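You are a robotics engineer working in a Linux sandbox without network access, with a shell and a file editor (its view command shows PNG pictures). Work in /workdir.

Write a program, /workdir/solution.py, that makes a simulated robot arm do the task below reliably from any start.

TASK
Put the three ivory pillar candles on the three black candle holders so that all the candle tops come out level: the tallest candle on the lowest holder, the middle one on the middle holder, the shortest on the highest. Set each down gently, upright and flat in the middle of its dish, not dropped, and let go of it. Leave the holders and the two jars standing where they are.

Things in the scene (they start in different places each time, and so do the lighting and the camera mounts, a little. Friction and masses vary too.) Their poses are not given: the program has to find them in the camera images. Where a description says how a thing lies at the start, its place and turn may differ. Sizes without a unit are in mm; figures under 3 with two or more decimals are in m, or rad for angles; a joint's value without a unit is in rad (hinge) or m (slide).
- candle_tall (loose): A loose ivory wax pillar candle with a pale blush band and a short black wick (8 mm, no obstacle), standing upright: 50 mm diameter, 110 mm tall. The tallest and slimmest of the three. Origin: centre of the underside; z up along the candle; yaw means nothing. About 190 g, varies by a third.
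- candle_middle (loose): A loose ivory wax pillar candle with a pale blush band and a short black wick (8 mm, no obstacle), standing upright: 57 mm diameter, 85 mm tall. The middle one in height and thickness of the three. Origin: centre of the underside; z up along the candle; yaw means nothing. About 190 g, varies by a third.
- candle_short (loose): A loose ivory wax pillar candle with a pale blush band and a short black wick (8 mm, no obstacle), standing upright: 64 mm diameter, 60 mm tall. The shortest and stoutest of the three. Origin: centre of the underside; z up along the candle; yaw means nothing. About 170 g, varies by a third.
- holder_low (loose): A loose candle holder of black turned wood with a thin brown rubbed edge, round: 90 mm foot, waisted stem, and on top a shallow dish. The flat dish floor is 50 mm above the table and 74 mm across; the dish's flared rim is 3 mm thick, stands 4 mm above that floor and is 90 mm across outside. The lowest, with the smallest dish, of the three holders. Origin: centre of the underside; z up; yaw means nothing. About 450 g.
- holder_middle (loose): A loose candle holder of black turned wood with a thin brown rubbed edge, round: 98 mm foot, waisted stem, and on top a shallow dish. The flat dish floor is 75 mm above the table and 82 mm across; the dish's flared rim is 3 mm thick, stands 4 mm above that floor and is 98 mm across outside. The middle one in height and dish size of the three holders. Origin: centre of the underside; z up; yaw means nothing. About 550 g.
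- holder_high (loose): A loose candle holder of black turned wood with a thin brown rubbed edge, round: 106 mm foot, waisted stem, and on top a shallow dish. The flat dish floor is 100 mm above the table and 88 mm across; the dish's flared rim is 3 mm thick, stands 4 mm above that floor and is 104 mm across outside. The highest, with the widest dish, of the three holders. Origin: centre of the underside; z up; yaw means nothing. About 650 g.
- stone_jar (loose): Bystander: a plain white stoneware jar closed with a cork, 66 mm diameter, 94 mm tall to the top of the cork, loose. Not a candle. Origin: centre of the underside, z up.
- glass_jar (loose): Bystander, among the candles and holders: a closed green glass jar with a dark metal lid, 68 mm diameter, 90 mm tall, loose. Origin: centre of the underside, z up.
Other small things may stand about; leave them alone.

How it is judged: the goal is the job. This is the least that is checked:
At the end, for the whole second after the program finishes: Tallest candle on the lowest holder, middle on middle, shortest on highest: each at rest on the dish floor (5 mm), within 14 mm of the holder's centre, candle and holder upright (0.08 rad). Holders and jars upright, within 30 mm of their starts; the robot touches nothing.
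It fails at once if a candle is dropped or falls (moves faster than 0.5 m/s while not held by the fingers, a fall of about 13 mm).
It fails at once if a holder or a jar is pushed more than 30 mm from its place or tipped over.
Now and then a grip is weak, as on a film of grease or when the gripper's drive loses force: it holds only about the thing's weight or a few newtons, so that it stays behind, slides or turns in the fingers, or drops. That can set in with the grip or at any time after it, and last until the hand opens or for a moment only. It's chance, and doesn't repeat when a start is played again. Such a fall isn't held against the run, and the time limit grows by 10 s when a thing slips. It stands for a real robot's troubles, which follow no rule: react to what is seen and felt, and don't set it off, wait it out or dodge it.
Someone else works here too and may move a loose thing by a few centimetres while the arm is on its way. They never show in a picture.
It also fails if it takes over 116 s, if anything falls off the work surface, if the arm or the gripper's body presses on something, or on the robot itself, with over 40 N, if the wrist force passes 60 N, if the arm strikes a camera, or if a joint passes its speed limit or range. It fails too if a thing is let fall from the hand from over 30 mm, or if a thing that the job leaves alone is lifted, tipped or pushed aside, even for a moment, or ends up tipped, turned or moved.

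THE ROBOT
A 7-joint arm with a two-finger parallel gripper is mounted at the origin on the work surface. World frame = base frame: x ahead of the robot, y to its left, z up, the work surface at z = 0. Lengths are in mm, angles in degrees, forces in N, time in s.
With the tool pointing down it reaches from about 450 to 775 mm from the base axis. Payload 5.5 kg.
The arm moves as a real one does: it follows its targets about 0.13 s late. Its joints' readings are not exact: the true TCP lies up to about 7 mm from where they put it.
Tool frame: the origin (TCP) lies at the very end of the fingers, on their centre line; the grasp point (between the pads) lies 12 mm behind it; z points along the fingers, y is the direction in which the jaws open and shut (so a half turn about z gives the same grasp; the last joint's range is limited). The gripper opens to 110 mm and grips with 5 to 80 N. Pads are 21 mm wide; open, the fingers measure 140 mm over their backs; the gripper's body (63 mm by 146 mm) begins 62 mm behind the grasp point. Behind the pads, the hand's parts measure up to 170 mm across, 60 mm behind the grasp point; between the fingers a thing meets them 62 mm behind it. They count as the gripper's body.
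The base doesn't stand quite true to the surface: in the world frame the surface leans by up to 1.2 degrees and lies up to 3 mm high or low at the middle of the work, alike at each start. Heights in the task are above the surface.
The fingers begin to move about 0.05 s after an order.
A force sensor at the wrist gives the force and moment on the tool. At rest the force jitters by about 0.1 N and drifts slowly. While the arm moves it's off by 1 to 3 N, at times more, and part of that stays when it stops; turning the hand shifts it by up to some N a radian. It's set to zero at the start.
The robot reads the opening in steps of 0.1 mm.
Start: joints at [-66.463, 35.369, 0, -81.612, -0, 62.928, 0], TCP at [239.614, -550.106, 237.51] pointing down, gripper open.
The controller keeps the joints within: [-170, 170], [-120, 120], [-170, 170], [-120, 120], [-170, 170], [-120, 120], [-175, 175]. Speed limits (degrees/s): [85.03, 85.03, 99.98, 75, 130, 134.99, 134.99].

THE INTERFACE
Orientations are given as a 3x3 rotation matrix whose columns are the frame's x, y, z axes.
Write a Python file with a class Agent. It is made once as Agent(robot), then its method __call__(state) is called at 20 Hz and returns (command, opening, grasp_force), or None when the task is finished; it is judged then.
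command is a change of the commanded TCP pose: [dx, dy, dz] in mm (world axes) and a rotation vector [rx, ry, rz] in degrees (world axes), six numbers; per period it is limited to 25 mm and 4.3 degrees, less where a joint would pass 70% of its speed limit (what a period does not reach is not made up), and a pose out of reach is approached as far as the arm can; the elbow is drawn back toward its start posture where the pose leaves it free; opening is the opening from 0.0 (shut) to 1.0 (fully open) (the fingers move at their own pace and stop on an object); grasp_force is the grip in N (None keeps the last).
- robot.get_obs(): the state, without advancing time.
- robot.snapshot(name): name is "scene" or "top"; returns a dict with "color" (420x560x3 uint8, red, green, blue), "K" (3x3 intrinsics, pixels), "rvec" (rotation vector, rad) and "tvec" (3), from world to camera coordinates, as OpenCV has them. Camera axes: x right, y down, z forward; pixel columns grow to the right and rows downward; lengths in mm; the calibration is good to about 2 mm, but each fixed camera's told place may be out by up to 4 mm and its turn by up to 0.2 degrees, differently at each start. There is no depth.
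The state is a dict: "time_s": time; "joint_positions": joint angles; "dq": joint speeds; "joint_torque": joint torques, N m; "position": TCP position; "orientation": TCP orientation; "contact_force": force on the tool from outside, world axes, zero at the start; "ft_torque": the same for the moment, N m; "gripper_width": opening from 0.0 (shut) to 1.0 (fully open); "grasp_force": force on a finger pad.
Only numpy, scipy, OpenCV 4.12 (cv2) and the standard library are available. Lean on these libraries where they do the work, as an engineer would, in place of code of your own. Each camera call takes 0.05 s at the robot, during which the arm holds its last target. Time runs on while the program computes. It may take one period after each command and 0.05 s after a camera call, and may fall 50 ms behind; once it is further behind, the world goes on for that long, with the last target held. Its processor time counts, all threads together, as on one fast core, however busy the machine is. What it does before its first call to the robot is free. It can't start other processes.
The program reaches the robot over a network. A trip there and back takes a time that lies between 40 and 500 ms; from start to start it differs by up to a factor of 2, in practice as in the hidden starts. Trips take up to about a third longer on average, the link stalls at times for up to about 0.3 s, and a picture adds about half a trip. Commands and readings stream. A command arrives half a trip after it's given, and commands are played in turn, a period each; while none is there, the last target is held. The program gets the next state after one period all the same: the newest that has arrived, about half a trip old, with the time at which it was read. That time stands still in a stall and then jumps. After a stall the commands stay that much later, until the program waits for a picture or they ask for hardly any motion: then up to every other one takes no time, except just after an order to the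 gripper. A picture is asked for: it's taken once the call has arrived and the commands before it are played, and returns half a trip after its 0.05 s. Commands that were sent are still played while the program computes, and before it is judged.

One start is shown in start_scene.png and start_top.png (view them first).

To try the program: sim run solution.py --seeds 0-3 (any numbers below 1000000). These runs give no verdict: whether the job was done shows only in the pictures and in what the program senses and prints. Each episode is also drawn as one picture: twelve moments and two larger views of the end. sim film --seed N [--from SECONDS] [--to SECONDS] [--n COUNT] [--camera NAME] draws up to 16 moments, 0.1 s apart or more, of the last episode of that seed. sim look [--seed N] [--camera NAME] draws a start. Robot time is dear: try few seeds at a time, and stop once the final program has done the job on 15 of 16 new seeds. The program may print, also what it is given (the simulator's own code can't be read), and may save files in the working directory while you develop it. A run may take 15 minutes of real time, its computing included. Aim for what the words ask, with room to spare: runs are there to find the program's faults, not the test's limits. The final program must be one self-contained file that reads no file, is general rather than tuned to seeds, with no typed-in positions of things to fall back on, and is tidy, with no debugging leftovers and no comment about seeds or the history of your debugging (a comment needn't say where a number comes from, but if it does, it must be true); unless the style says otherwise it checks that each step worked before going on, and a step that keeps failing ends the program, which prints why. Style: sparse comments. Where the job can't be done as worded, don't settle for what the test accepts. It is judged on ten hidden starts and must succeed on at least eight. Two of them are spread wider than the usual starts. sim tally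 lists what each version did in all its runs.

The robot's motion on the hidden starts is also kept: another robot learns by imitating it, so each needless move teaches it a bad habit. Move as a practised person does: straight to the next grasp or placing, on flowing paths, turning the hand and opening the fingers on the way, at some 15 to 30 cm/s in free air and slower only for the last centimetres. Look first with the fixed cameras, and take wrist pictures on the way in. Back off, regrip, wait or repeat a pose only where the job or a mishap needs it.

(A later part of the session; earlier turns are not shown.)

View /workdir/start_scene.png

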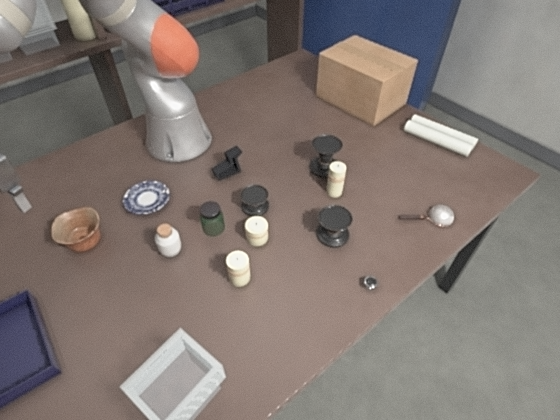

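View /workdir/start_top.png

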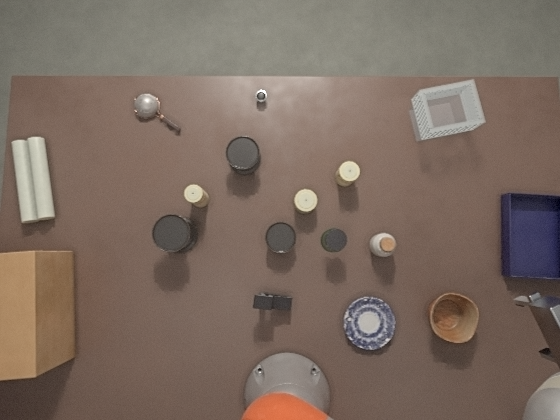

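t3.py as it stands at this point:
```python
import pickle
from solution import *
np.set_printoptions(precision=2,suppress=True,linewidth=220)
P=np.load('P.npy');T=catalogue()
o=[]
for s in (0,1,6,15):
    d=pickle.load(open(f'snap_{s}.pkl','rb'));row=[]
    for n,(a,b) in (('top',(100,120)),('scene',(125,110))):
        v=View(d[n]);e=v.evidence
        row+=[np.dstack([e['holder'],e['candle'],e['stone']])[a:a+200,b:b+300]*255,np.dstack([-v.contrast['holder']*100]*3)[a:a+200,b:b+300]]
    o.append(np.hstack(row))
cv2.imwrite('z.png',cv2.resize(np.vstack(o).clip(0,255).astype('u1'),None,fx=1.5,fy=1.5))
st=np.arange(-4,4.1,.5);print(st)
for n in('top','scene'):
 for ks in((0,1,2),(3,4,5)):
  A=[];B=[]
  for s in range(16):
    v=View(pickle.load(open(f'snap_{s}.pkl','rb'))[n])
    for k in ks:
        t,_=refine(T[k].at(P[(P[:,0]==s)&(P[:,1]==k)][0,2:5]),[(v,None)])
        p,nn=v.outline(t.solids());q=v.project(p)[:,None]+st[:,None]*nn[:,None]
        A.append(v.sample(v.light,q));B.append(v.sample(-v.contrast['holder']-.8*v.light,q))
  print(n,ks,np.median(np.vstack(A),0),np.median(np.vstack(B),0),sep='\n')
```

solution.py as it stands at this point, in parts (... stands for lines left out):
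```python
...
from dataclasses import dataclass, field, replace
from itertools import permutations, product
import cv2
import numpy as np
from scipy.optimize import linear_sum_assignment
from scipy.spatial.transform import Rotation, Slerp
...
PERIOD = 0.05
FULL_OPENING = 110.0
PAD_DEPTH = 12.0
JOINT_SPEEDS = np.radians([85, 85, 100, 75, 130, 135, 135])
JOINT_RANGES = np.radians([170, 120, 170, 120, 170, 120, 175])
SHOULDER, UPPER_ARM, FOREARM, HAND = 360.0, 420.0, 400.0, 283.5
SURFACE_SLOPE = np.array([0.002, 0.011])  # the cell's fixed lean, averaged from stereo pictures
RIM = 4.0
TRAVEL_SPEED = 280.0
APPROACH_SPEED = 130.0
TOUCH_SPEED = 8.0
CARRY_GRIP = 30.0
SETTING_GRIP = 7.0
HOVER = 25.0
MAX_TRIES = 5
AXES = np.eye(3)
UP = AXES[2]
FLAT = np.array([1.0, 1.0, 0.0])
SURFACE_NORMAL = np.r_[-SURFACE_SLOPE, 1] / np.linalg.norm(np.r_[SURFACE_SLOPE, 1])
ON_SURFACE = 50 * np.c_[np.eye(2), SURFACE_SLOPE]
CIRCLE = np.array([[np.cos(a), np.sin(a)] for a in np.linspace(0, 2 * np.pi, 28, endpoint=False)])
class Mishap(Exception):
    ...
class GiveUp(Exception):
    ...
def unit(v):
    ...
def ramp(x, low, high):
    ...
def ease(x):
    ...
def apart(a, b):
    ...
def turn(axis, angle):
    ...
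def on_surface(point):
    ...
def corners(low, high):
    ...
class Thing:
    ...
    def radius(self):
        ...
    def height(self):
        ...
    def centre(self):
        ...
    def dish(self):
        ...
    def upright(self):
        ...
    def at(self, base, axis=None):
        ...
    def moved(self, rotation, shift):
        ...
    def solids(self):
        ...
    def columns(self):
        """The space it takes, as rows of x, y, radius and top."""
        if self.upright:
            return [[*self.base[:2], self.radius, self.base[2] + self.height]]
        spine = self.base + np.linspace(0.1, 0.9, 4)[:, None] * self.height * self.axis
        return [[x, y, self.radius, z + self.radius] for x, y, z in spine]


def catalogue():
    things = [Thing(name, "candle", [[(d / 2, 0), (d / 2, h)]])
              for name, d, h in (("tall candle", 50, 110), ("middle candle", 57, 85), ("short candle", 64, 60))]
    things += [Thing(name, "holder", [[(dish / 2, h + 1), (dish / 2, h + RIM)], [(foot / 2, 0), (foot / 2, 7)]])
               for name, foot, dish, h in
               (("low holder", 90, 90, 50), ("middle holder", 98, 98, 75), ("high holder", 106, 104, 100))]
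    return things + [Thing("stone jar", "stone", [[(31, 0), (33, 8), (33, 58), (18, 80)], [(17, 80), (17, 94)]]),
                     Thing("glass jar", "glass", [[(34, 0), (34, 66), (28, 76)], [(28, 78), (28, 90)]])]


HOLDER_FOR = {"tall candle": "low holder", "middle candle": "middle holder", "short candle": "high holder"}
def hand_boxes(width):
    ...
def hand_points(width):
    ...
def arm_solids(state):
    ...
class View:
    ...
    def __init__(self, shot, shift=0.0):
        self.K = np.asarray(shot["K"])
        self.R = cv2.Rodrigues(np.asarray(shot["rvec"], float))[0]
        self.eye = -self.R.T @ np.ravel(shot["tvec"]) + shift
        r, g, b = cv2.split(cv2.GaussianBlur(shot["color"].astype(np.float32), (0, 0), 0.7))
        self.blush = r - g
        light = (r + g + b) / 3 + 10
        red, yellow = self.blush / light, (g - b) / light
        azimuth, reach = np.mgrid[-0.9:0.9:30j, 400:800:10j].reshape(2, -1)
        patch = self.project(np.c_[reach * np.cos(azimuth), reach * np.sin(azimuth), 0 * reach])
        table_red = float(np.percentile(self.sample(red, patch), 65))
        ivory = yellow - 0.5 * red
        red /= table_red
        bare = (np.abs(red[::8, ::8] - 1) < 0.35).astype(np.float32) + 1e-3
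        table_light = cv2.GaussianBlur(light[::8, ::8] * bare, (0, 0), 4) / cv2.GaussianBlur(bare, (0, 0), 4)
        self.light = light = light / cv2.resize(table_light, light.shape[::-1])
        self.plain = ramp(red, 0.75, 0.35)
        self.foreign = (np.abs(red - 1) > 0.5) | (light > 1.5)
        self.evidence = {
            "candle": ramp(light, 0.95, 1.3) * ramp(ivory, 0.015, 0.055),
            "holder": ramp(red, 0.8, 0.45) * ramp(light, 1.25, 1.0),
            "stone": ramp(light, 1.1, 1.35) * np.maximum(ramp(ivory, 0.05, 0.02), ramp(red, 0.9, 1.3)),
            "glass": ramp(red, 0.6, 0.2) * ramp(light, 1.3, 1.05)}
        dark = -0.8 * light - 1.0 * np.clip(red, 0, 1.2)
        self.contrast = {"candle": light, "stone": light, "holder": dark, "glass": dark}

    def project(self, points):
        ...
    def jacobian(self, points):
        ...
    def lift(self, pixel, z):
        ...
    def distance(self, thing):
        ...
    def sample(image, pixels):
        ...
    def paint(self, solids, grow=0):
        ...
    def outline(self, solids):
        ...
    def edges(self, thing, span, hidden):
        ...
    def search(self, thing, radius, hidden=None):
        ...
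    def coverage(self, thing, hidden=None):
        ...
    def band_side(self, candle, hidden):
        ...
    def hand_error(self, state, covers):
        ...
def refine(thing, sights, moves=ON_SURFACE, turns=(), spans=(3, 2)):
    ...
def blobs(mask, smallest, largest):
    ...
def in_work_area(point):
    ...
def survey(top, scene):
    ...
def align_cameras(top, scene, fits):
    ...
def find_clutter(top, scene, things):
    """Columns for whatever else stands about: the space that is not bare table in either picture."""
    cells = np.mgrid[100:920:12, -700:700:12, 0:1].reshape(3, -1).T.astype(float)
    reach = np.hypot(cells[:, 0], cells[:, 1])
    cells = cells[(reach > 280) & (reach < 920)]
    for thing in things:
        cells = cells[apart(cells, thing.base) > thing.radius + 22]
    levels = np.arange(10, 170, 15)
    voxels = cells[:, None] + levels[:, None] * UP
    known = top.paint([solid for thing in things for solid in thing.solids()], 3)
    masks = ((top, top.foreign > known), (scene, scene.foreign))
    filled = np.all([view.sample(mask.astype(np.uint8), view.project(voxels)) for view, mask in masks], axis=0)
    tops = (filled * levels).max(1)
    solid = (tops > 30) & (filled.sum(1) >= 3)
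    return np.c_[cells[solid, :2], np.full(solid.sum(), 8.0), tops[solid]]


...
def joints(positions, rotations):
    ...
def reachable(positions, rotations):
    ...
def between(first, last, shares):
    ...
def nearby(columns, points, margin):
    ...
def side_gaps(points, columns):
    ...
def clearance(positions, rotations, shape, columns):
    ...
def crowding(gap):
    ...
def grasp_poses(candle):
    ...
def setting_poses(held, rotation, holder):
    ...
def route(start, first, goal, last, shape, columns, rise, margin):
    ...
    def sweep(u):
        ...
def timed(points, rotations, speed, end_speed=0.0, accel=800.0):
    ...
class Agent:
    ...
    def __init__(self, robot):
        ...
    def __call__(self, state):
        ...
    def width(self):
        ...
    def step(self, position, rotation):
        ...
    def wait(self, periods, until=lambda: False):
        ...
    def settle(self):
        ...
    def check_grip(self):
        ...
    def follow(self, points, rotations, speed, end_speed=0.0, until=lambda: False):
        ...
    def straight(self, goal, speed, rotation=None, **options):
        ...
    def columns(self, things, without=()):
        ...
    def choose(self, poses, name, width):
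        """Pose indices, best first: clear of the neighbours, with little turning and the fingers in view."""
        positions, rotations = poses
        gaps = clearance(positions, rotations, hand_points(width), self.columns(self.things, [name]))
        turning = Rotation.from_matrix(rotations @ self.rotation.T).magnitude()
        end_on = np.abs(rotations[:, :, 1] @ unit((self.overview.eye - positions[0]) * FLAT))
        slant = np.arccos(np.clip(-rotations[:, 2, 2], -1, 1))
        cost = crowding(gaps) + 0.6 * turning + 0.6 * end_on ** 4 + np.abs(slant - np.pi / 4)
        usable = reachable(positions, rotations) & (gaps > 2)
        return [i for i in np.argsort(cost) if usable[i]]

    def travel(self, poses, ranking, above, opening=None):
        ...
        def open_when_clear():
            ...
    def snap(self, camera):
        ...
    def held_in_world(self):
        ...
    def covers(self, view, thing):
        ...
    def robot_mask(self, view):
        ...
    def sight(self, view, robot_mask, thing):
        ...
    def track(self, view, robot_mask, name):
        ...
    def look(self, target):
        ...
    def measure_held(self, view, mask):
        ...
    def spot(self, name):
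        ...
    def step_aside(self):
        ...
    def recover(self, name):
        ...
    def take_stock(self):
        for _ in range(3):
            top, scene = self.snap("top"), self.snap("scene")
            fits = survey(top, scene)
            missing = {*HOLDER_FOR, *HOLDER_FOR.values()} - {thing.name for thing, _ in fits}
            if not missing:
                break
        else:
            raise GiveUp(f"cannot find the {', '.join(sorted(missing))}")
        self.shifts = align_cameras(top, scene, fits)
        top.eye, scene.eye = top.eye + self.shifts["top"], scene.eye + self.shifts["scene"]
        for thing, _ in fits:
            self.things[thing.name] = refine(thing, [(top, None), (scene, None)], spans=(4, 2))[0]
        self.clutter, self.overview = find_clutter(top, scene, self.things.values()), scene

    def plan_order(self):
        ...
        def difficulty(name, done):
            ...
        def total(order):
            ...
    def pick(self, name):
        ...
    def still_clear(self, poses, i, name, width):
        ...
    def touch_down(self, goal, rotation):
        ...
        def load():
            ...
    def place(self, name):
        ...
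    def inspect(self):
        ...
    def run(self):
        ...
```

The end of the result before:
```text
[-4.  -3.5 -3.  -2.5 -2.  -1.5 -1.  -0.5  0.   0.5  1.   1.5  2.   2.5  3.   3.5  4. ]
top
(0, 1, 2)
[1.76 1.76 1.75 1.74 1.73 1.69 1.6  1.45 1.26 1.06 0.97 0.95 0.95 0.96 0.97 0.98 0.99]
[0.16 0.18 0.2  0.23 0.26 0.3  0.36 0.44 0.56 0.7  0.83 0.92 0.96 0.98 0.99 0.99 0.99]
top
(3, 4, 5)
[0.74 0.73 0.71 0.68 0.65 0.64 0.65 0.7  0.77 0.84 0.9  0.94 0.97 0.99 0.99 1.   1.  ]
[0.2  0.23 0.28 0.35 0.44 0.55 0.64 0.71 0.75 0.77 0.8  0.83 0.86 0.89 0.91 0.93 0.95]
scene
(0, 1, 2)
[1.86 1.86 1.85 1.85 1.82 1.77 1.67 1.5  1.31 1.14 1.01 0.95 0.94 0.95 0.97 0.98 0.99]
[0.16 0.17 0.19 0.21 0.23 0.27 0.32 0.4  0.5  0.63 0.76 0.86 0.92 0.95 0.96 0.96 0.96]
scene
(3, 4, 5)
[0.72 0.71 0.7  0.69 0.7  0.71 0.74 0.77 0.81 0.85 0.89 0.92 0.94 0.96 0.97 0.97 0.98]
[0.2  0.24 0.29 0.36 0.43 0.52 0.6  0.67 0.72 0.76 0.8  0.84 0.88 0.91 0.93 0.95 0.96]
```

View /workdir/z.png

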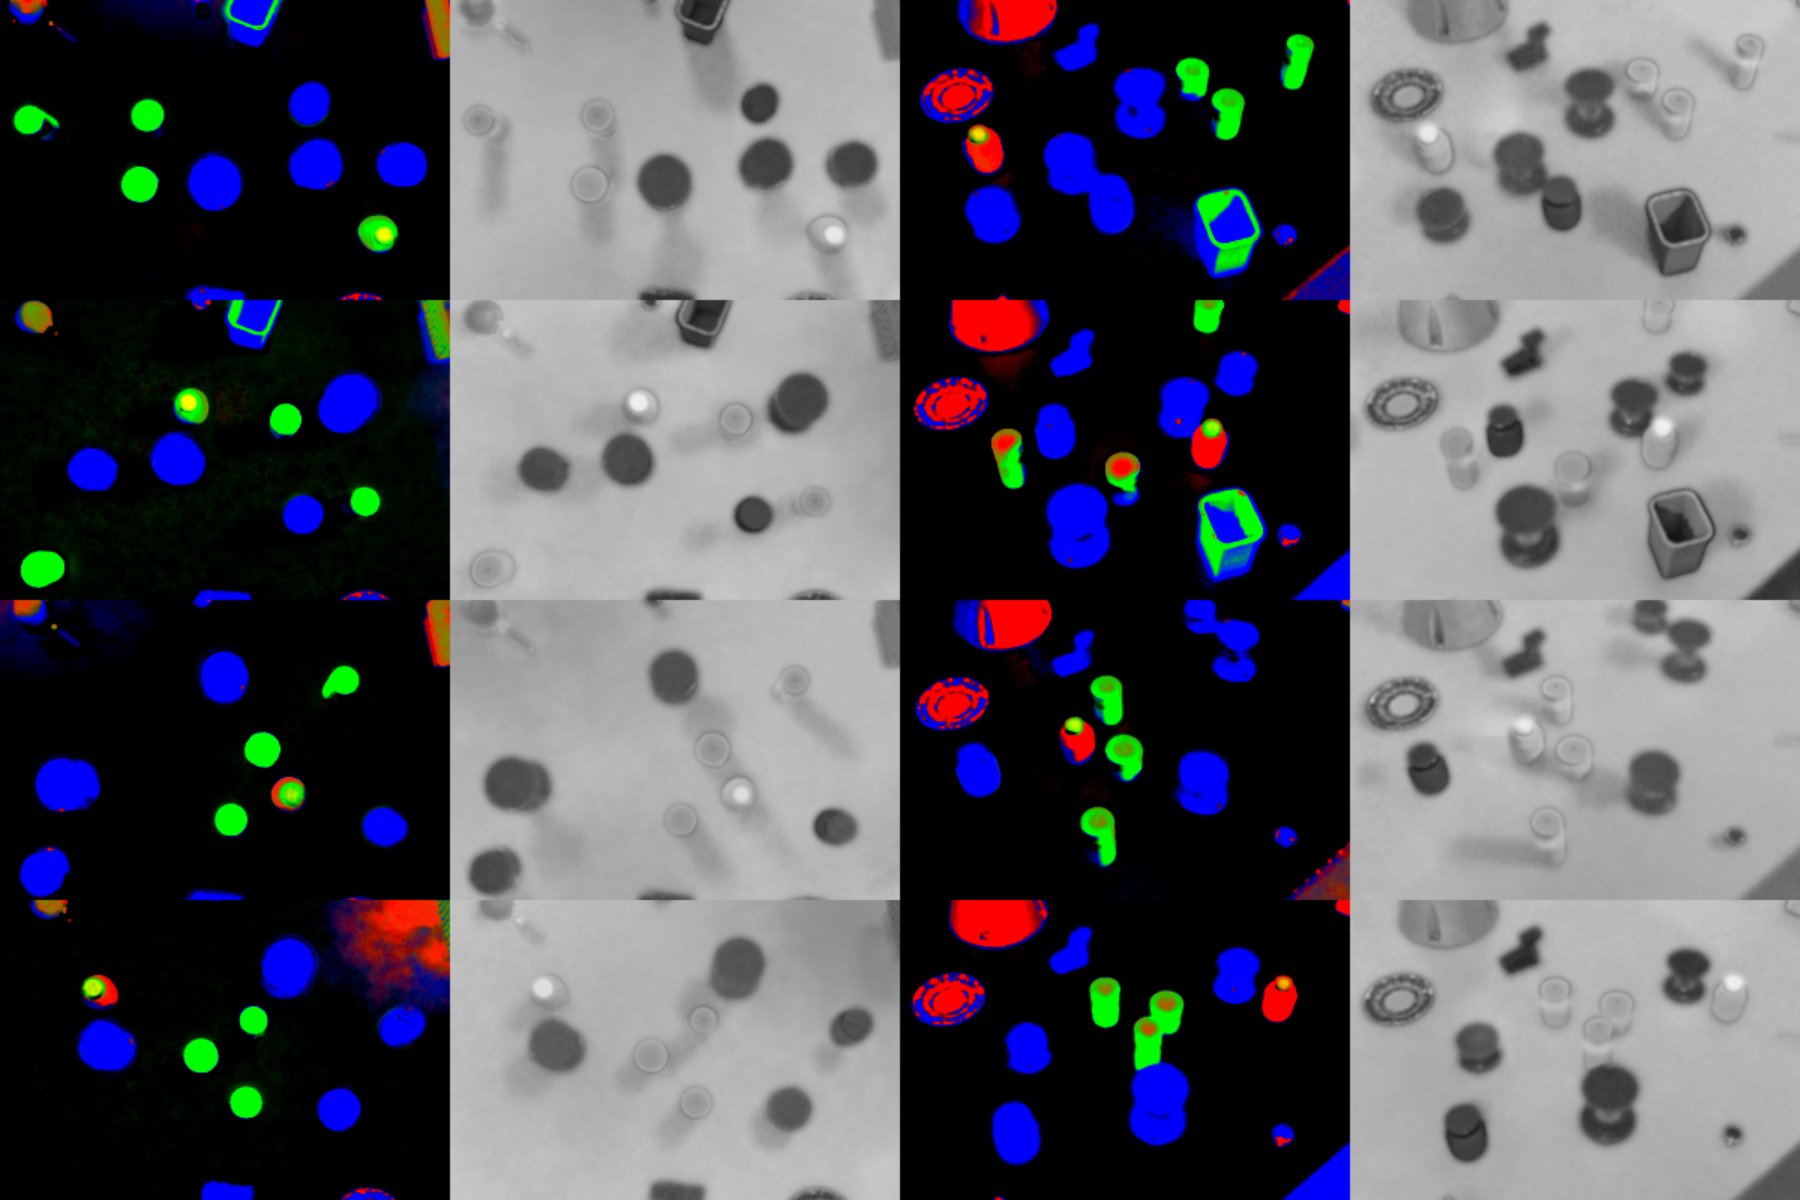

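```bash
cd /workdir; python3 - <<'E'
s=open('solution.py').read()
s=s.replace('''        ivory = yellow - 0.5 * red
''','''        ivory = yellow - 0.5 * red
        ivory -= np.median(self.sample(ivory, patch))
''')
s=s.replace('''            "candle": ramp(light, 0.95, 1.3) * ramp(ivory, 0.015, 0.055),''','''            "candle": np.maximum(ramp(light, 0.75, 1.15) * ramp(ivory, 0.02, 0.06) * ramp(red, -0.7, -0.3),
                                 ramp(g, 230, 245) * ramp(ivory, 0.0, 0.02)),''')
s=s.replace('''ramp(light, 1.1, 1.35) * np.maximum(ramp(ivory, 0.05, 0.02), ramp(red, 0.9, 1.3)),''','''ramp(light, 1.05, 1.3) * np.maximum(ramp(ivory, 0.1, 0.06), ramp(red, 0.9, 1.3)),''')
s=s.replace('''        dark = -0.8 * light - 1.0 * np.clip(red, 0, 1.2)''','''        dark = -WA * light - WB * np.clip(red, 0, 1.2) - WC*np.clip(red*light,0,1.3)''')
s=s.replace("RIM = 4.0","RIM = 4.0\nWA,WB,WC,SH=1.5,0,0,0")
s=s.replace("[[(dish / 2, h + 1), (dish / 2, h + RIM)], [(foot / 2, 0), (foot / 2, 7)]]","[[(dish / 2-SH, h + 1), (dish / 2-SH, h + RIM)], [(foot / 2-SH, 0), (foot / 2-SH, 7)]]")
open('sx.py','w').write(s)
E
cat > t3.py <<'E'
import pickle,sx
from sx import *
np.set_printoptions(precision=2,suppress=True,linewidth=220)
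P=np.load('P.npy')
D=[pickle.load(open(f'snap_{s}.pkl','rb')) for s in range(16)]
for w in((2,0,0,0),(1.5,.6,0,0),(1.5,.3,0,0),(1,0,1,1),(.5,0,1,1.5),(0,0,1.3,2),(0,1.3,0,4),(.3,1.2,0,3.5)):
  sx.WA,sx.WB,sx.WC,sx.SH=w;T=catalogue();res=[];Q=[]
  for s in range(16):
    top,scene=View(D[s]['top']),View(D[s]['scene'])
    F=[]
    for k in range(6):
        t=T[k].at(on_surface(P[(P[:,0]==s)&(P[:,1]==k)][0,2:5]))
        u,q=refine(top.search(t,15),[(top,None)],spans=(2,2));l,q2=refine(scene.search(t,15),[(scene,None)],spans=(2,2));F.append((u,l));Q.append((q,q2))
    sh=align_cameras(top,scene,F);top.eye+=sh['top'];scene.eye+=sh['scene'];r=[]
    for u,l in F:
        u=refine(u,[(top,None)],spans=(4,2))[0];l=refine(l,[(scene,None)],spans=(4,2))[0];k=unit((scene.eye-u.base)*FLAT)
        r.append([(l.base-u.base)@k,np.cross(k,l.base-u.base)[2]])
    res.append(r)
  res=np.array(res);Q=np.array(Q).reshape(16,6,2)
  print(w,'bias',res[:,3:].mean((0,1))-res[:,:3].mean((0,1)),'sd hold',res[:,3:].std((0,1)),'cand',res[:,:3].std((0,1)),'Q',Q[:,3:].mean((0,1)),Q[:,3:].min((0,1)),Q[:,:3].mean((0,1)),Q[:,:3].min((0,1)))
E
OMP_NUM_THREADS=1 python3 t3.py
```

```text
(2, 0, 0, 0) bias [4.95 1.11] sd hold [1.19 1.01] cand [0.8  0.94] Q [0.77 0.74] [0.69 0.59] [0.84 0.86] [0.69 0.65]
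(1.5, 0.6, 0, 0) bias [4.36 0.9 ] sd hold [1.3  0.88] cand [0.73 0.88] Q [0.76 0.73] [0.66 0.56] [0.84 0.86] [0.69 0.65]
(1.5, 0.3, 0, 0) bias [4.75 0.94] sd hold [1.28 0.93] cand [0.74 0.86] Q [0.76 0.73] [0.65 0.56] [0.84 0.86] [0.69 0.65]
(1, 0, 1, 1) bias [4.34 0.91] sd hold [1.26 0.89] cand [0.73 0.83] Q [0.78 0.77] [0.7  0.61] [0.84 0.86] [0.69 0.65]
(0.5, 0, 1, 1.5) bias [3.82 0.76] sd hold [1.1 0.9] cand [0.67 0.8 ] Q [0.77 0.75] [0.7  0.58] [0.84 0.86] [0.69 0.65]
(0, 0, 1.3, 2) bias [1.9 0.2] sd hold [1.01 0.99] cand [0.65 0.66] Q [0.75 0.74] [0.69 0.57] [0.84 0.86] [0.69 0.65]
(0, 1.3, 0, 4) bias [2.59 0.34] sd hold [2.04 1.13] cand [0.89 0.88] Q [0.82 0.72] [0.75 0.51] [0.84 0.86] [0.69 0.65]
(0.3, 1.2, 0, 3.5) bias [2.47 0.43] sd hold [1.91 1.12] cand [0.9  0.83] Q [0.81 0.71] [0.75 0.51] [0.84 0.86] [0.69 0.65]
```

```bash
cd /workdir; python3 - <<'E'
s=open('sx.py').read()
s=s.replace("\nWA,WB,WC,SH=1.5,0,0,0","")
s=s.replace("-WA * light - WB * np.clip(red, 0, 1.2) - WC*np.clip(red*light,0,1.3)","-1.5 * np.clip(red * light, -0.3, 1.3)")
s=s.replace('''    things += [Thing(name, "holder", [[(dish / 2-SH, h + 1), (dish / 2-SH, h + RIM)], [(foot / 2-SH, 0), (foot / 2-SH, 7)]])
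''','''    # A holder's brown edge blends with the table, so its outline is 2 mm smaller all round.
    things += [Thing(name, "holder", [[(dish / 2 - 2, z) for z in (h + 1, h + RIM)], [(foot / 2 - 2, z) for z in (0, 7)]])
''')
s=s.replace("return [[*self.base[:2], self.radius, self.base[2] + self.height]]","return [[*self.base[:2], self.radius + 2, self.base[2] + self.height]]")
open('solution.py','w').write(s)
E
OMP_NUM_THREADS=1 python3 t1.py
```

View /workdir/z.png

```text
0 8 t 0.18 0.03 [-4.2  0.2  0.5  4.2 -0.2 -4.2] 827 ['m', 's', 't'] [0.78 0.81 0.82 0.79 0.82 0.77 0.79 0.8 ] [0.86 0.88 0.74 0.87 0.8  0.76 0.85 0.79]
1 8 t 0.21 0.02 [ 1.3 -2.5  1.2 -1.3  2.5  0.9] 590 ['t', 's', 'm'] [0.77 0.91 0.96 0.8  0.81 0.83 0.72 0.87] [0.83 0.75 0.86 0.7  0.81 0.77 0.76 0.76]
2 8 t 0.20 0.02 [-2.2  1.1 -0.7  2.2 -1.1 -1.7] 506 ['m', 't', 's'] [0.88 0.86 0.84 0.72 0.78 0.76 0.77 0.81] [0.85 0.85 0.94 0.74 0.79 0.75 0.84 0.72]
3 8 t 0.19 0.02 [-0.9  1.3 -1.3  0.9 -1.3  0.2] 436 ['m', 't', 's'] [0.72 0.82 0.98 0.75 0.83 0.77 0.6  0.79] [0.86 0.89 0.91 0.74 0.79 0.69 0.8  0.78]
4 8 t 0.19 0.02 [-0.6  1.   1.1  0.6 -1.  -2.6] 434 ['s', 't', 'm'] [0.88 0.78 0.79 0.74 0.77 0.75 0.63 0.85] [0.86 0.78 0.92 0.75 0.79 0.73 0.8  0.77]
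5 8 t 0.21 0.02 [-0.6 -0.3  0.1  0.6  0.3 -0.4] 434 ['t', 'm', 's'] [0.73 0.82 0.93 0.77 0.82 0.73 0.81 0.73] [0.95 0.97 0.97 0.75 0.75 0.79 0.88 0.81]
6 8 t 0.17 0.02 [ 0.5  1.4 -0.  -0.5 -1.4 -0.3] 482 ['t', 'm', 's'] [0.82 0.97 0.89 0.76 0.72 0.71 0.74 0.7 ] [0.75 0.81 0.76 0.64 0.79 0.66 0.69 0.72]
7 8 t 0.17 0.02 [-0.4  1.9 -0.1  0.4 -1.9 -1.2] 430 ['m', 't', 's'] [0.75 0.88 0.91 0.78 0.72 0.79 0.75 0.82] [0.79 0.88 0.87 0.72 0.8  0.61 0.81 0.76]
8 8 t 0.15 0.02 [ 1.4  0.4 -1.4 -1.4 -0.4  2.8] 475 ['t', 'm', 's'] [0.88 0.86 0.95 0.79 0.85 0.75 0.57 0.75] [0.86 0.82 0.85 0.72 0.72 0.73 0.72 0.73]
9 8 t 0.18 0.02 [-3.4  0.8 -0.2  3.4 -0.8 -3. ] 427 ['s', 't', 'm'] [0.68 0.89 0.82 0.81 0.8  0.77 0.83 0.76] [0.91 0.92 0.93 0.79 0.84 0.78 0.85 0.75]
10 8 t 0.17 0.02 [ 0.5  2.7 -0.6 -0.5 -2.7 -0.1] 516 ['t', 'm', 's'] [0.85 0.98 0.73 0.66 0.8  0.74 0.7  0.78] [0.87 0.84 0.83 0.7  0.79 0.64 0.8  0.72]
11 8 t 0.14 0.02 [-0.1 -0.6  0.4  0.1  0.6 -0.5] 428 ['t', 's', 'm'] [0.84 0.91 0.79 0.76 0.76 0.78 0.7  0.81] [0.9  0.89 0.91 0.8  0.77 0.72 0.86 0.74]
12 8 t 0.17 0.02 [ 1.  -0.9 -0.6 -1.   0.9  2.1] 455 ['m', 's', 't'] [0.83 0.74 0.94 0.75 0.76 0.78 0.77 0.81] [0.9  0.86 0.93 0.72 0.72 0.76 0.84 0.75]
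13 8 t 0.15 0.02 [-2.4  0.  -1.9  2.4 -0.   0.5] 441 ['m', 't', 's'] [0.8  0.8  0.9  0.7  0.73 0.74 0.61 0.76] [0.97 0.9  0.9  0.81 0.83 0.75 0.77 0.76]
14 8 t 0.20 0.02 [-0.7  0.5 -0.9  0.7 -0.5  0.4] 428 ['t', 's', 'm'] [0.8  0.74 0.79 0.84 0.73 0.82 0.71 0.8 ] [0.91 0.95 0.93 0.73 0.71 0.58 0.86 0.74]
15 8 t 0.16 0.02 [-0.1 -0.3  0.2  0.1  0.3 -0.3] 458 ['t', 'm', 's'] [0.8  0.98 0.9  0.74 0.74 0.74 0.73 0.71] [0.95 0.94 0.91 0.81 0.77 0.8  0.79 0.86]
[[-0.39 -0.46 -0.4   1.6   1.28  1.55 -4.28 -1.07]
 [-0.24 -0.04 -0.19  0.12 -0.    0.46  0.4  -0.08]]
[[0.85 0.56 0.71 1.05 0.69 1.21 1.04 0.95]
 [0.5  0.64 0.79 1.21 0.8  0.93 1.17 0.89]]
[[2.77 1.57 1.91 3.47 2.37 3.36 6.54 3.17]
 [1.03 1.81 1.39 2.72 1.47 2.36 2.26 1.67]]
```

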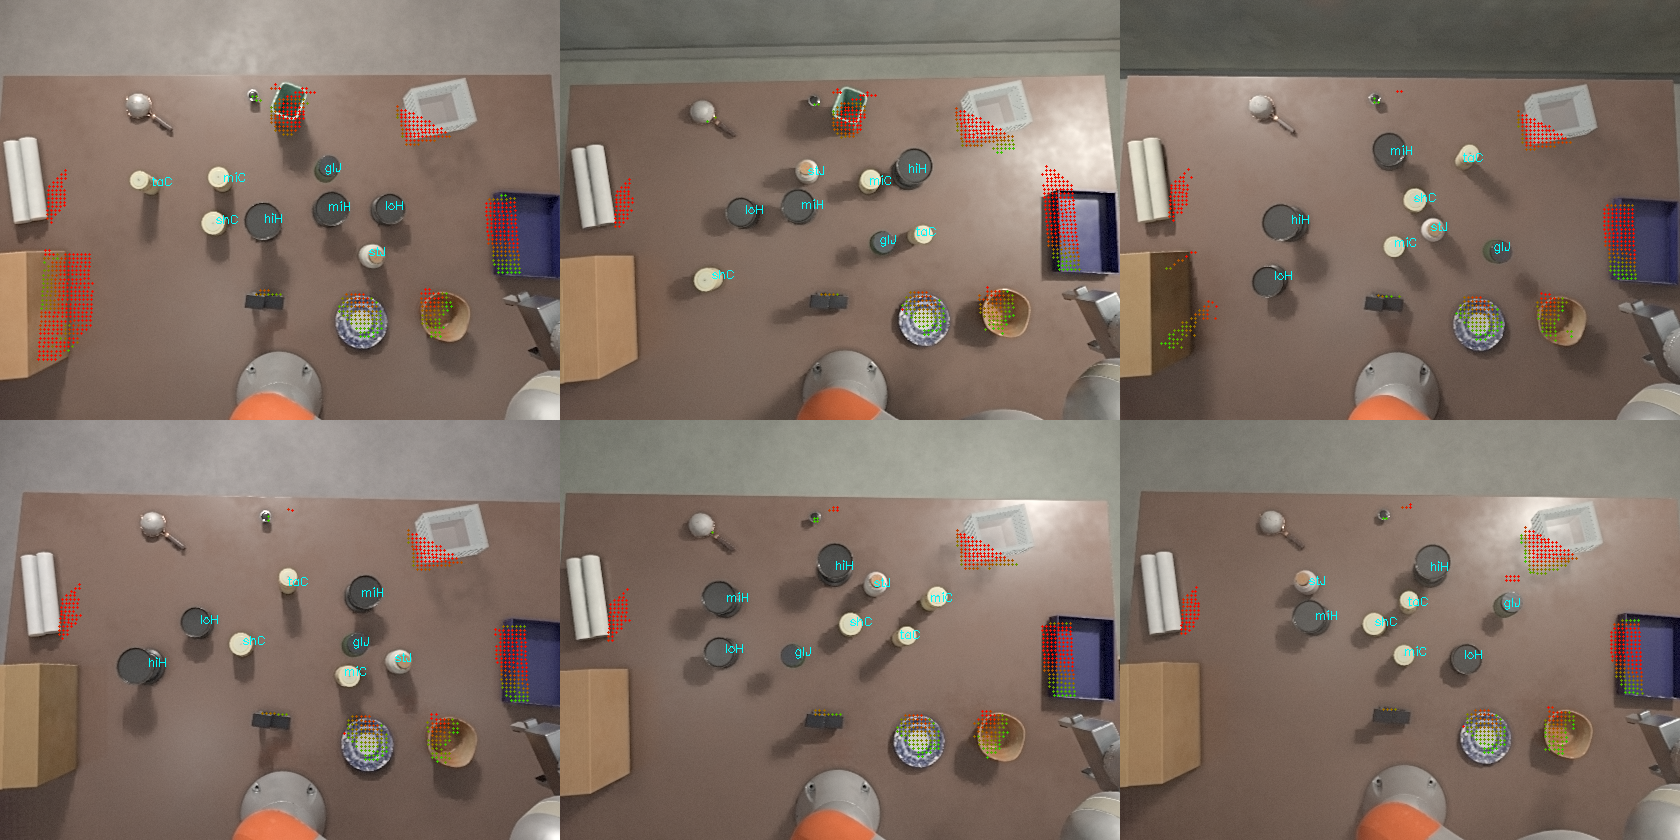

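```bash
cd /workdir; python3 - <<'E'
s=open('solution.py').read()
s=s.replace('''    tops = (filled * levels).max(1)
    solid = (tops > 30) & (filled.sum(1) >= 3)
''','''    tops = (filled * (np.cumsum(~filled, axis=1) < 2) * levels).max(1)
    solid = tops > 30
''')
s=s.replace('''        self.shifts = align_cameras(top, scene, fits)''','''        self.shifts = align_cameras(top, scene, [fit for fit in fits if fit[0].kind != "stone"])''')
s=s.replace('''        usable = reachable(positions, rotations) & (gaps > 2)
''','''        usable = reachable(positions, rotations) & (gaps > 0)
''')
open('solution.py','w').write(s)
E
cat > dbg.py <<'E'


import pickle, glob, copy, time, traceback
np.set_printoptions(precision=1, suppress=True, linewidth=200)
_A = Agent
class Agent(_A):
    def __init__(s, robot):
        s.log=[]; s.pics=[]; s.lastg=0
        super().__init__(robot)
    def p(s,*a): print('%.2f'%s.state['time_s'],*a)
    def __call__(s, st):
        try: c=super().__call__(st)
        except Exception: traceback.print_exc(file=__import__('sys').stdout); c=None
        s.log.append((st,s.position,s.opening,s.grip,s.held is not None))
        if s.held is not None and st['grasp_force']<0.7*min(s.grip,s.lastg) : s.p('   GRIP LOW',round(st['grasp_force'],1),round(s.width,1))
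        s.lastg=st['grasp_force']
        if c is None:
            tup=lambda t:None if t is None else (t.name,t.kind,t.parts,t.base,t.axis)
            pics=[(n,sh,shf,stt,[tup(t) for t in th.values()],tup(h),e) for n,sh,shf,stt,th,h,e in s.pics+[(None,None,None,None,dict(s.things),s.held,s.hand_error)]]
            k=len(glob.glob('/workdir/logs/*.pkl')); pickle.dump((s.log,pics),open('/workdir/logs/%d.pkl'%k,'wb')); print('log',k)
        return c
    def snap(s,camera):
        shot=s.robot.snapshot(camera); s.state=s.robot.get_obs()
        s.pics.append((camera,shot,s.shifts[camera],s.state,dict(s.things),s.held,s.hand_error))
        return View(shot,s.shifts[camera])
    def track(s,view,mask,name):
        b=s.things[name].base; r=super().track(view,mask,name); d=apart(b,s.things[name].base)
        if d>5 or r=='missing': s.p('   track',name,r,round(d,1))
        return r
    def look(s,target):
        r=yield from super().look(target)
        s.p('look',target,r[2],'herr',s.hand_error,'lag',s.state['position']-s.position); return r
    def measure_held(s,v,m):
        h=s.held; super().measure_held(v,m); s.p('   held',s.held.base-h.base,np.degrees(s.held.axis[:2]), 'KEPT' if h is s.held else '')
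    def touch_down(s,goal,rot):
        n=len(s.log); f=s.state['contact_force'][2]
        yield from super().touch_down(goal,rot)
        s.p('   touch dz %.1f peak %.1f now %.1f took %.2f'%(s.state['position'][2]-goal[2],max(l[0]['contact_force'][2] for l in s.log[n:])-f,s.state['contact_force'][2]-f,(len(s.log)-n)*.05))
    def pick(s,name):
        yield from super().pick(name)
        s.p('picked',name,round(s.width,1),s.position)
    def place(s,name):
        yield from super().place(name)
        s.p('PLACED',name,'off',(s.things[name].base-s.things[HOLDER_FOR[name]].dish)[:2])
    def spot(s,name):
        r=super().spot(name); s.p('spot',None if r is None else (r.base,r.axis)); return r
E
mkdir -p logs; cat > go.sh <<'E'
cd /workdir; cat solution.py dbg.py > dev.py; sim run dev.py --seeds $1
E
sh go.sh 3
```

```text
seed 3: ran (74.71 s, 0.38 s of it while the program computed)
  peaks (forces smoothed over 0.04 s; joint_speed as a share of its limit): {'wrist_N': 31.41, 'joint_speed': 0.6}; upsets: ['candle_tall was moved 25 mm at 2.3 s']
  printed:
    3.13    track tall candle seen 25.1
    3.13 look middle candle seen herr [-3.5 -4.9  0.2] lag [-0.3  0.   0.9]
    4.23 picked middle candle 56.2 [ 676.6 -210.6   36.7]
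    6.03 look middle holder seen herr [-2.  -4.5  0. ] lag [0.1 0.  1. ]
    6.03    held [1.5 0.7 1.4] [-0. -0.] 
    14.28    touch dz -10.7 peak 17.2 now 1.9 took 8.25
    14.57 PLACED middle candle off [1.7 1.1]
    16.62 look tall candle seen herr [-1.8 -3.6 -0.3] lag [-0.3 -0.   0.8]
    17.73 picked tall candle 49.4 [671.9 -77.1  63.7]
    20.51 look low holder seen herr [ 0.  -1.3 -0.6] lag [-0.1 -0.2  1.2]
    20.51    held [1.2 1.1 0.3] [ 0. -0.] 
    Trying again: the dish was not felt under the candle
    32.00 look low holder seen herr [ 2.1 -4.2 -2.7] lag [ 0.   0.  -0.6]
    32.00    held [ 1.1  0.1 -6.5] [ 0. -0.] 
    Trying again: the dish was not felt under the candle
    40.94 look low holder seen herr [ 2.1 -4.3 -2.7] lag [ 0.   0.  -0.9]
    40.94    held [14.8 -0.4 -4.5] [-10.5  -0. ] 
    41.62 look low holder seen herr [ 0.8 -3.2 -1.7] lag [-0.4  0.4  0.1]
    41.62    held [-0.4 -0.5 -1.7] [-10.5   0. ] 
    44.02    touch dz -7.1 peak 14.0 now 3.9 took 2.40
    45.82    touch dz -0.3 peak 14.6 now 3.0 took 0.95
    46.10 PLACED tall candle off [-0.9 -0.3]
    48.23    track tall candle seen 17.5
    48.23 look short candle seen herr [-1.  -2.7 -0.4] lag [-0.2  0.2  1.3]
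    49.24 picked short candle 63.5 [501.2  38.2  25.9]
    51.13 look high holder seen herr [ 0.1 -3.6 -1.5] lag [-0.3 -0.1  0.9]
    51.13    held [ 0.8  1.2 -1.2] [ 0. -0.] 
    52.69    touch dz -0.8 peak 15.6 now 3.6 took 1.55
    52.98 PLACED short candle off [ 3.7 -0.2]
    55.22 look tall candle seen herr [ 0.  -1.3 -0.6] lag [0.1 0.1 1.1]
    56.32 picked tall candle 49.4 [395.6 302.1 117.6]
    57.17 look low holder seen herr [ 1.4 -2.4 -1.6] lag [ 0.2 -0.3  0.4]
    57.17    held [ 0.6  0.8 -0.4] [ 0. -0.] 
    Trying again: the dish was not felt under the candle
    68.94 look low holder seen herr [ 0.  -1.3 -0.6] lag [-0.1  0.   1. ]
    68.94    held [ 1.3  0.3 -7.6] [0. 0.] 
    71.79    touch dz -5.5 peak 16.1 now 15.2 took 3.00
    72.33 PLACED tall candle off [ 3.9 -2.9]
    All three candles stand on their holders.
    log 0
seed 3 drawn, picture: /workdir/pics/film_18_3.png
1 run
```

```bash
cd /workdir; cat > tr.py <<'E'
import pickle,sys,numpy as np
np.set_printoptions(precision=2,suppress=True,linewidth=200)
log,pics=pickle.load(open(f'logs/{sys.argv[1]}.pkl','rb'))
for st,p,o,g,h in log:
  if float(sys.argv[2])<=st['time_s']<=float(sys.argv[3]): print('%.2f z %.2f cmd %.2f'%(st['time_s'],st['position'][2],p[2]),st['contact_force'],'o %.0f g %.0f | w %.1f f %.1f'%(o,g,st['gripper_width']*110,st['grasp_force']))
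E
cat > ov.py <<'E'
import pickle,sys
from solution import *
log,pics=pickle.load(open(f'logs/{sys.argv[1]}.pkl','rb'))
lo,hi=(float(sys.argv[2]),float(sys.argv[3])) if len(sys.argv)>2 else (0.6,999)
o=[];Z=3
for (n,sh,shf,st,_,_,_),(_,_,_,_,th,h,e) in zip(pics,pics[1:]):
    if not lo<=st['time_s']<=hi: continue
    v=View(sh,shf);u=v.project(st['position']).round().astype(int);x0,y0=np.clip(u[0]-60,0,440),np.clip(u[1]-55,0,290)
    im=cv2.resize(sh['color'][y0:y0+130,x0:x0+120,::-1],None,fx=Z,fy=Z,interpolation=cv2.INTER_CUBIC)
    T=[Thing(*t) for t in th if h is None or t[0]!=h[0]]+([] if h is None else [Thing(*h).moved(st['orientation'],st['position']+e)])
    for t in T:
        for p in (v.project(v.outline(t.solids())[0])-[x0,y0]+.5)*Z-.5: cv2.circle(im,tuple(p.round().astype(int)),1,(0,0,255) if t.kind=='candle' else (0,255,0),-1)
    for b in hand_boxes(st['gripper_width']*110):
        for p in (v.project(corners(*b)@st['orientation'].T+st['position']+e)-[x0,y0]+.5)*Z-.5: cv2.circle(im,tuple(p.round().astype(int)),1,(255,255,0),-1)
    cv2.putText(im,'%.1f'%st['time_s'],(3,15),0,.6,(0,255,255),2);o.append(im)
o=o[:20]
while len(o)%5:o.append(o[0]*0)
cv2.imwrite('z.png',np.vstack([np.hstack(o[i:i+5]) for i in range(0,len(o),5)]))
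E
python3 tr.py 0 6 9.5; python3 ov.py 0
```

View /workdir/z.png

```text
6.08 z 154.02 cmd 150.00 [ 0.02 -0.25 -2.43] o 0 g 30 | w 56.1 f 30.0
6.12 z 153.76 cmd 145.71 [ 0.08 -0.2  -2.34] o 0 g 30 | w 56.1 f 30.0
6.17 z 153.46 cmd 140.16 [-0.03 -0.3  -1.51] o 0 g 30 | w 56.1 f 30.0
6.22 z 152.54 cmd 133.87 [-0.3   0.31 -1.23] o 0 g 30 | w 56.1 f 30.0
6.27 z 150.88 cmd 127.89 [ 0.1   1.37 -0.94] o 0 g 30 | w 56.1 f 30.0
6.33 z 146.96 cmd 123.63 [-0.84 -0.14 -1.03] o 0 g 30 | w 56.1 f 30.0
6.38 z 142.20 cmd 121.23 [-0.48  0.14 -2.4 ] o 0 g 30 | w 56.1 f 30.0
6.42 z 136.76 cmd 121.23 [ 0.81 -0.54 -3.5 ] o 0 g 7 | w 56.1 f 30.0
6.47 z 131.54 cmd 121.23 [ 0.   -0.74 -2.63] o 0 g 7 | w 56.1 f 30.0
6.53 z 127.17 cmd 119.73 [-1.21 -0.26 -3.99] o 0 g 7 | w 56.6 f 7.0
6.58 z 124.00 cmd 118.23 [-0.22  0.08 -3.54] o 0 g 7 | w 56.6 f 7.0
6.62 z 122.36 cmd 116.98 [ 0.24  0.5  -2.78] o 0 g 7 | w 56.6 f 7.0
6.67 z 121.45 cmd 116.04 [ 0.09  0.36 -1.91] o 0 g 7 | w 56.6 f 7.0
6.72 z 120.39 cmd 116.04 [ 0.48  0.24 -2.13] o 0 g 7 | w 56.6 f 7.0
6.78 z 119.13 cmd 115.34 [ 0.57  0.38 -2.1 ] o 0 g 7 | w 56.6 f 7.0
6.82 z 118.08 cmd 114.92 [-0.03 -0.32 -2.5 ] o 0 g 7 | w 56.6 f 7.0
6.88 z 116.90 cmd 114.49 [-0.24 -0.15 -2.97] o 0 g 7 | w 56.6 f 7.0
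6.92 z 116.27 cmd 114.09 [ 0.17 -0.08 -2.18] o 0 g 7 | w 56.6 f 7.0
6.97 z 115.72 cmd 113.69 [ 0.14  0.08 -2.49] o 0 g 7 | w 56.6 f 7.0
7.03 z 115.22 cmd 113.29 [ 0.3  -0.51 -2.44] o 0 g 7 | w 56.6 f 7.0
7.08 z 114.76 cmd 112.89 [ 0.15 -0.44 -2.17] o 0 g 7 | w 56.6 f 7.0
7.12 z 114.34 cmd 112.49 [ 0.29 -0.23 -2.68] o 0 g 7 | w 56.6 f 7.0
7.17 z 113.92 cmd 112.09 [-0.19 -0.37 -2.42] o 0 g 7 | w 56.6 f 7.0
7.22 z 113.52 cmd 111.69 [ 0.4  -0.08 -2.4 ] o 0 g 7 | w 56.6 f 7.0
7.27 z 113.19 cmd 111.29 [ 0.16 -0.21 -2.39] o 0 g 7 | w 56.6 f 7.0
7.32 z 112.79 cmd 110.89 [-0.13 -0.28 -2.32] o 0 g 7 | w 56.6 f 7.0
7.32 z 112.79 cmd 110.49 [-0.13 -0.28 -2.32] o 0 g 7 | w 56.6 f 7.0
7.42 z 112.18 cmd 111.88 [-2.05  0.96 13.64] o 0 g 7 | w 56.6 f 7.0
7.47 z 111.89 cmd 111.88 [-1.98  0.74 13.39] o 0 g 7 | w 56.6 f 7.0
7.53 z 111.67 cmd 111.88 [-1.46  0.16 13.31] o 0 g 7 | w 56.6 f 7.0
7.58 z 111.38 cmd 111.88 [-1.92  0.11 13.25] o 0 g 7 | w 56.6 f 7.0
7.62 z 111.28 cmd 111.88 [-0.92 -0.24  9.33] o 0 g 7 | w 56.6 f 7.0
7.67 z 111.47 cmd 111.48 [-0.09 -0.32 -2.27] o 0 g 7 | w 56.6 f 7.0
7.72 z 111.61 cmd 111.08 [-0.06 -0.4  -2.19] o 0 g 7 | w 56.6 f 7.0
7.77 z 111.73 cmd 110.68 [ 0.1  -0.25 -2.2 ] o 0 g 7 | w 56.6 f 7.0
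7.83 z 111.74 cmd 110.28 [ 0.03 -0.32 -1.97] o 0 g 7 | w 56.6 f 7.0
7.88 z 111.55 cmd 109.88 [ 0.04 -0.41 -1.83] o 0 g 7 | w 56.6 f 7.0
7.92 z 111.32 cmd 111.02 [-1.26  0.27  6.68] o 0 g 7 | w 56.6 f 7.0
7.97 z 111.10 cmd 111.02 [-2.69  0.63 13.39] o 0 g 7 | w 56.6 f 7.0
8.03 z 110.80 cmd 111.02 [-2.77  0.21 13.64] o 0 g 7 | w 56.6 f 7.0
8.07 z 110.64 cmd 111.02 [-1.86 -0.04 11.26] o 0 g 7 | w 56.6 f 7.0
8.12 z 110.78 cmd 111.02 [ 0.31 -0.7  -0.9 ] o 0 g 7 | w 56.6 f 7.0
8.18 z 110.85 cmd 110.62 [ 0.05 -0.3  -2.39] o 0 g 7 | w 56.6 f 7.0
8.22 z 110.90 cmd 110.22 [-0.03 -0.2  -2.35] o 0 g 7 | w 56.6 f 7.0
8.28 z 110.93 cmd 109.82 [-0.1  -0.15 -2.33] o 0 g 7 | w 56.6 f 7.0
8.32 z 110.89 cmd 109.42 [ 0.11 -0.29 -2.14] o 0 g 7 | w 56.6 f 7.0
8.38 z 110.71 cmd 110.41 [-1.15  0.03  5.44] o 0 g 7 | w 56.6 f 7.0
8.43 z 110.56 cmd 110.41 [-2.46  0.22 13.5 ] o 0 g 7 | w 56.6 f 7.0
8.47 z 110.30 cmd 110.41 [-2.48  0.16 13.56] o 0 g 7 | w 56.6 f 7.0
8.53 z 110.14 cmd 110.41 [-1.9   0.05 10.81] o 0 g 7 | w 56.6 f 7.0
8.57 z 110.25 cmd 110.41 [-0.1  -0.5   0.95] o 0 g 7 | w 56.6 f 7.0
8.62 z 110.30 cmd 110.01 [ 0.11 -0.12 -2.27] o 0 g 7 | w 56.6 f 7.0
8.67 z 110.32 cmd 109.61 [-0.02 -0.12 -2.22] o 0 g 7 | w 56.6 f 7.0
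8.72 z 110.34 cmd 109.21 [ 0.09 -0.11 -2.33] o 0 g 7 | w 56.6 f 7.0
8.78 z 110.29 cmd 108.81 [-0.02  0.05 -1.87] o 0 g 7 | w 56.6 f 7.0
8.82 z 110.17 cmd 109.87 [-2.17  0.61  8.92] o 0 g 7 | w 56.6 f 7.0
8.88 z 110.00 cmd 109.87 [-3.01  0.49 13.32] o 0 g 7 | w 56.6 f 7.0
8.93 z 109.71 cmd 109.87 [-2.44  0.07 13.36] o 0 g 7 | w 56.6 f 7.0
8.97 z 109.55 cmd 109.87 [-1.8   0.07 11.41] o 0 g 7 | w 56.6 f 7.0
9.03 z 109.68 cmd 109.87 [ 0.24 -0.42  0.14] o 0 g 7 | w 56.6 f 7.0
9.07 z 109.73 cmd 109.47 [ 0.16  0.15 -2.46] o 0 g 7 | w 56.6 f 7.0
9.12 z 109.76 cmd 109.07 [ 0.12 -0.16 -2.46] o 0 g 7 | w 56.6 f 7.0
9.18 z 109.79 cmd 108.67 [ 0.05 -0.11 -2.26] o 0 g 7 | w 56.6 f 7.0
9.22 z 109.74 cmd 108.27 [ 0.16 -0.04 -2.26] o 0 g 7 | w 56.6 f 7.0
9.27 z 109.62 cmd 109.32 [-1.44  0.4   5.94] o 0 g 7 | w 56.6 f 7.0
9.32 z 109.47 cmd 109.32 [-2.78  0.32 13.55] o 0 g 7 | w 56.6 f 7.0
9.38 z 109.16 cmd 109.32 [-2.94  0.39 13.37] o 0 g 7 | w 56.5 f 7.0
9.43 z 109.00 cmd 109.32 [-1.99  0.01 10.93] o 0 g 7 | w 56.5 f 7.0
9.47 z 109.12 cmd 109.32 [-0.12 -0.67  0.14] o 0 g 7 | w 56.5 f 7.0
```

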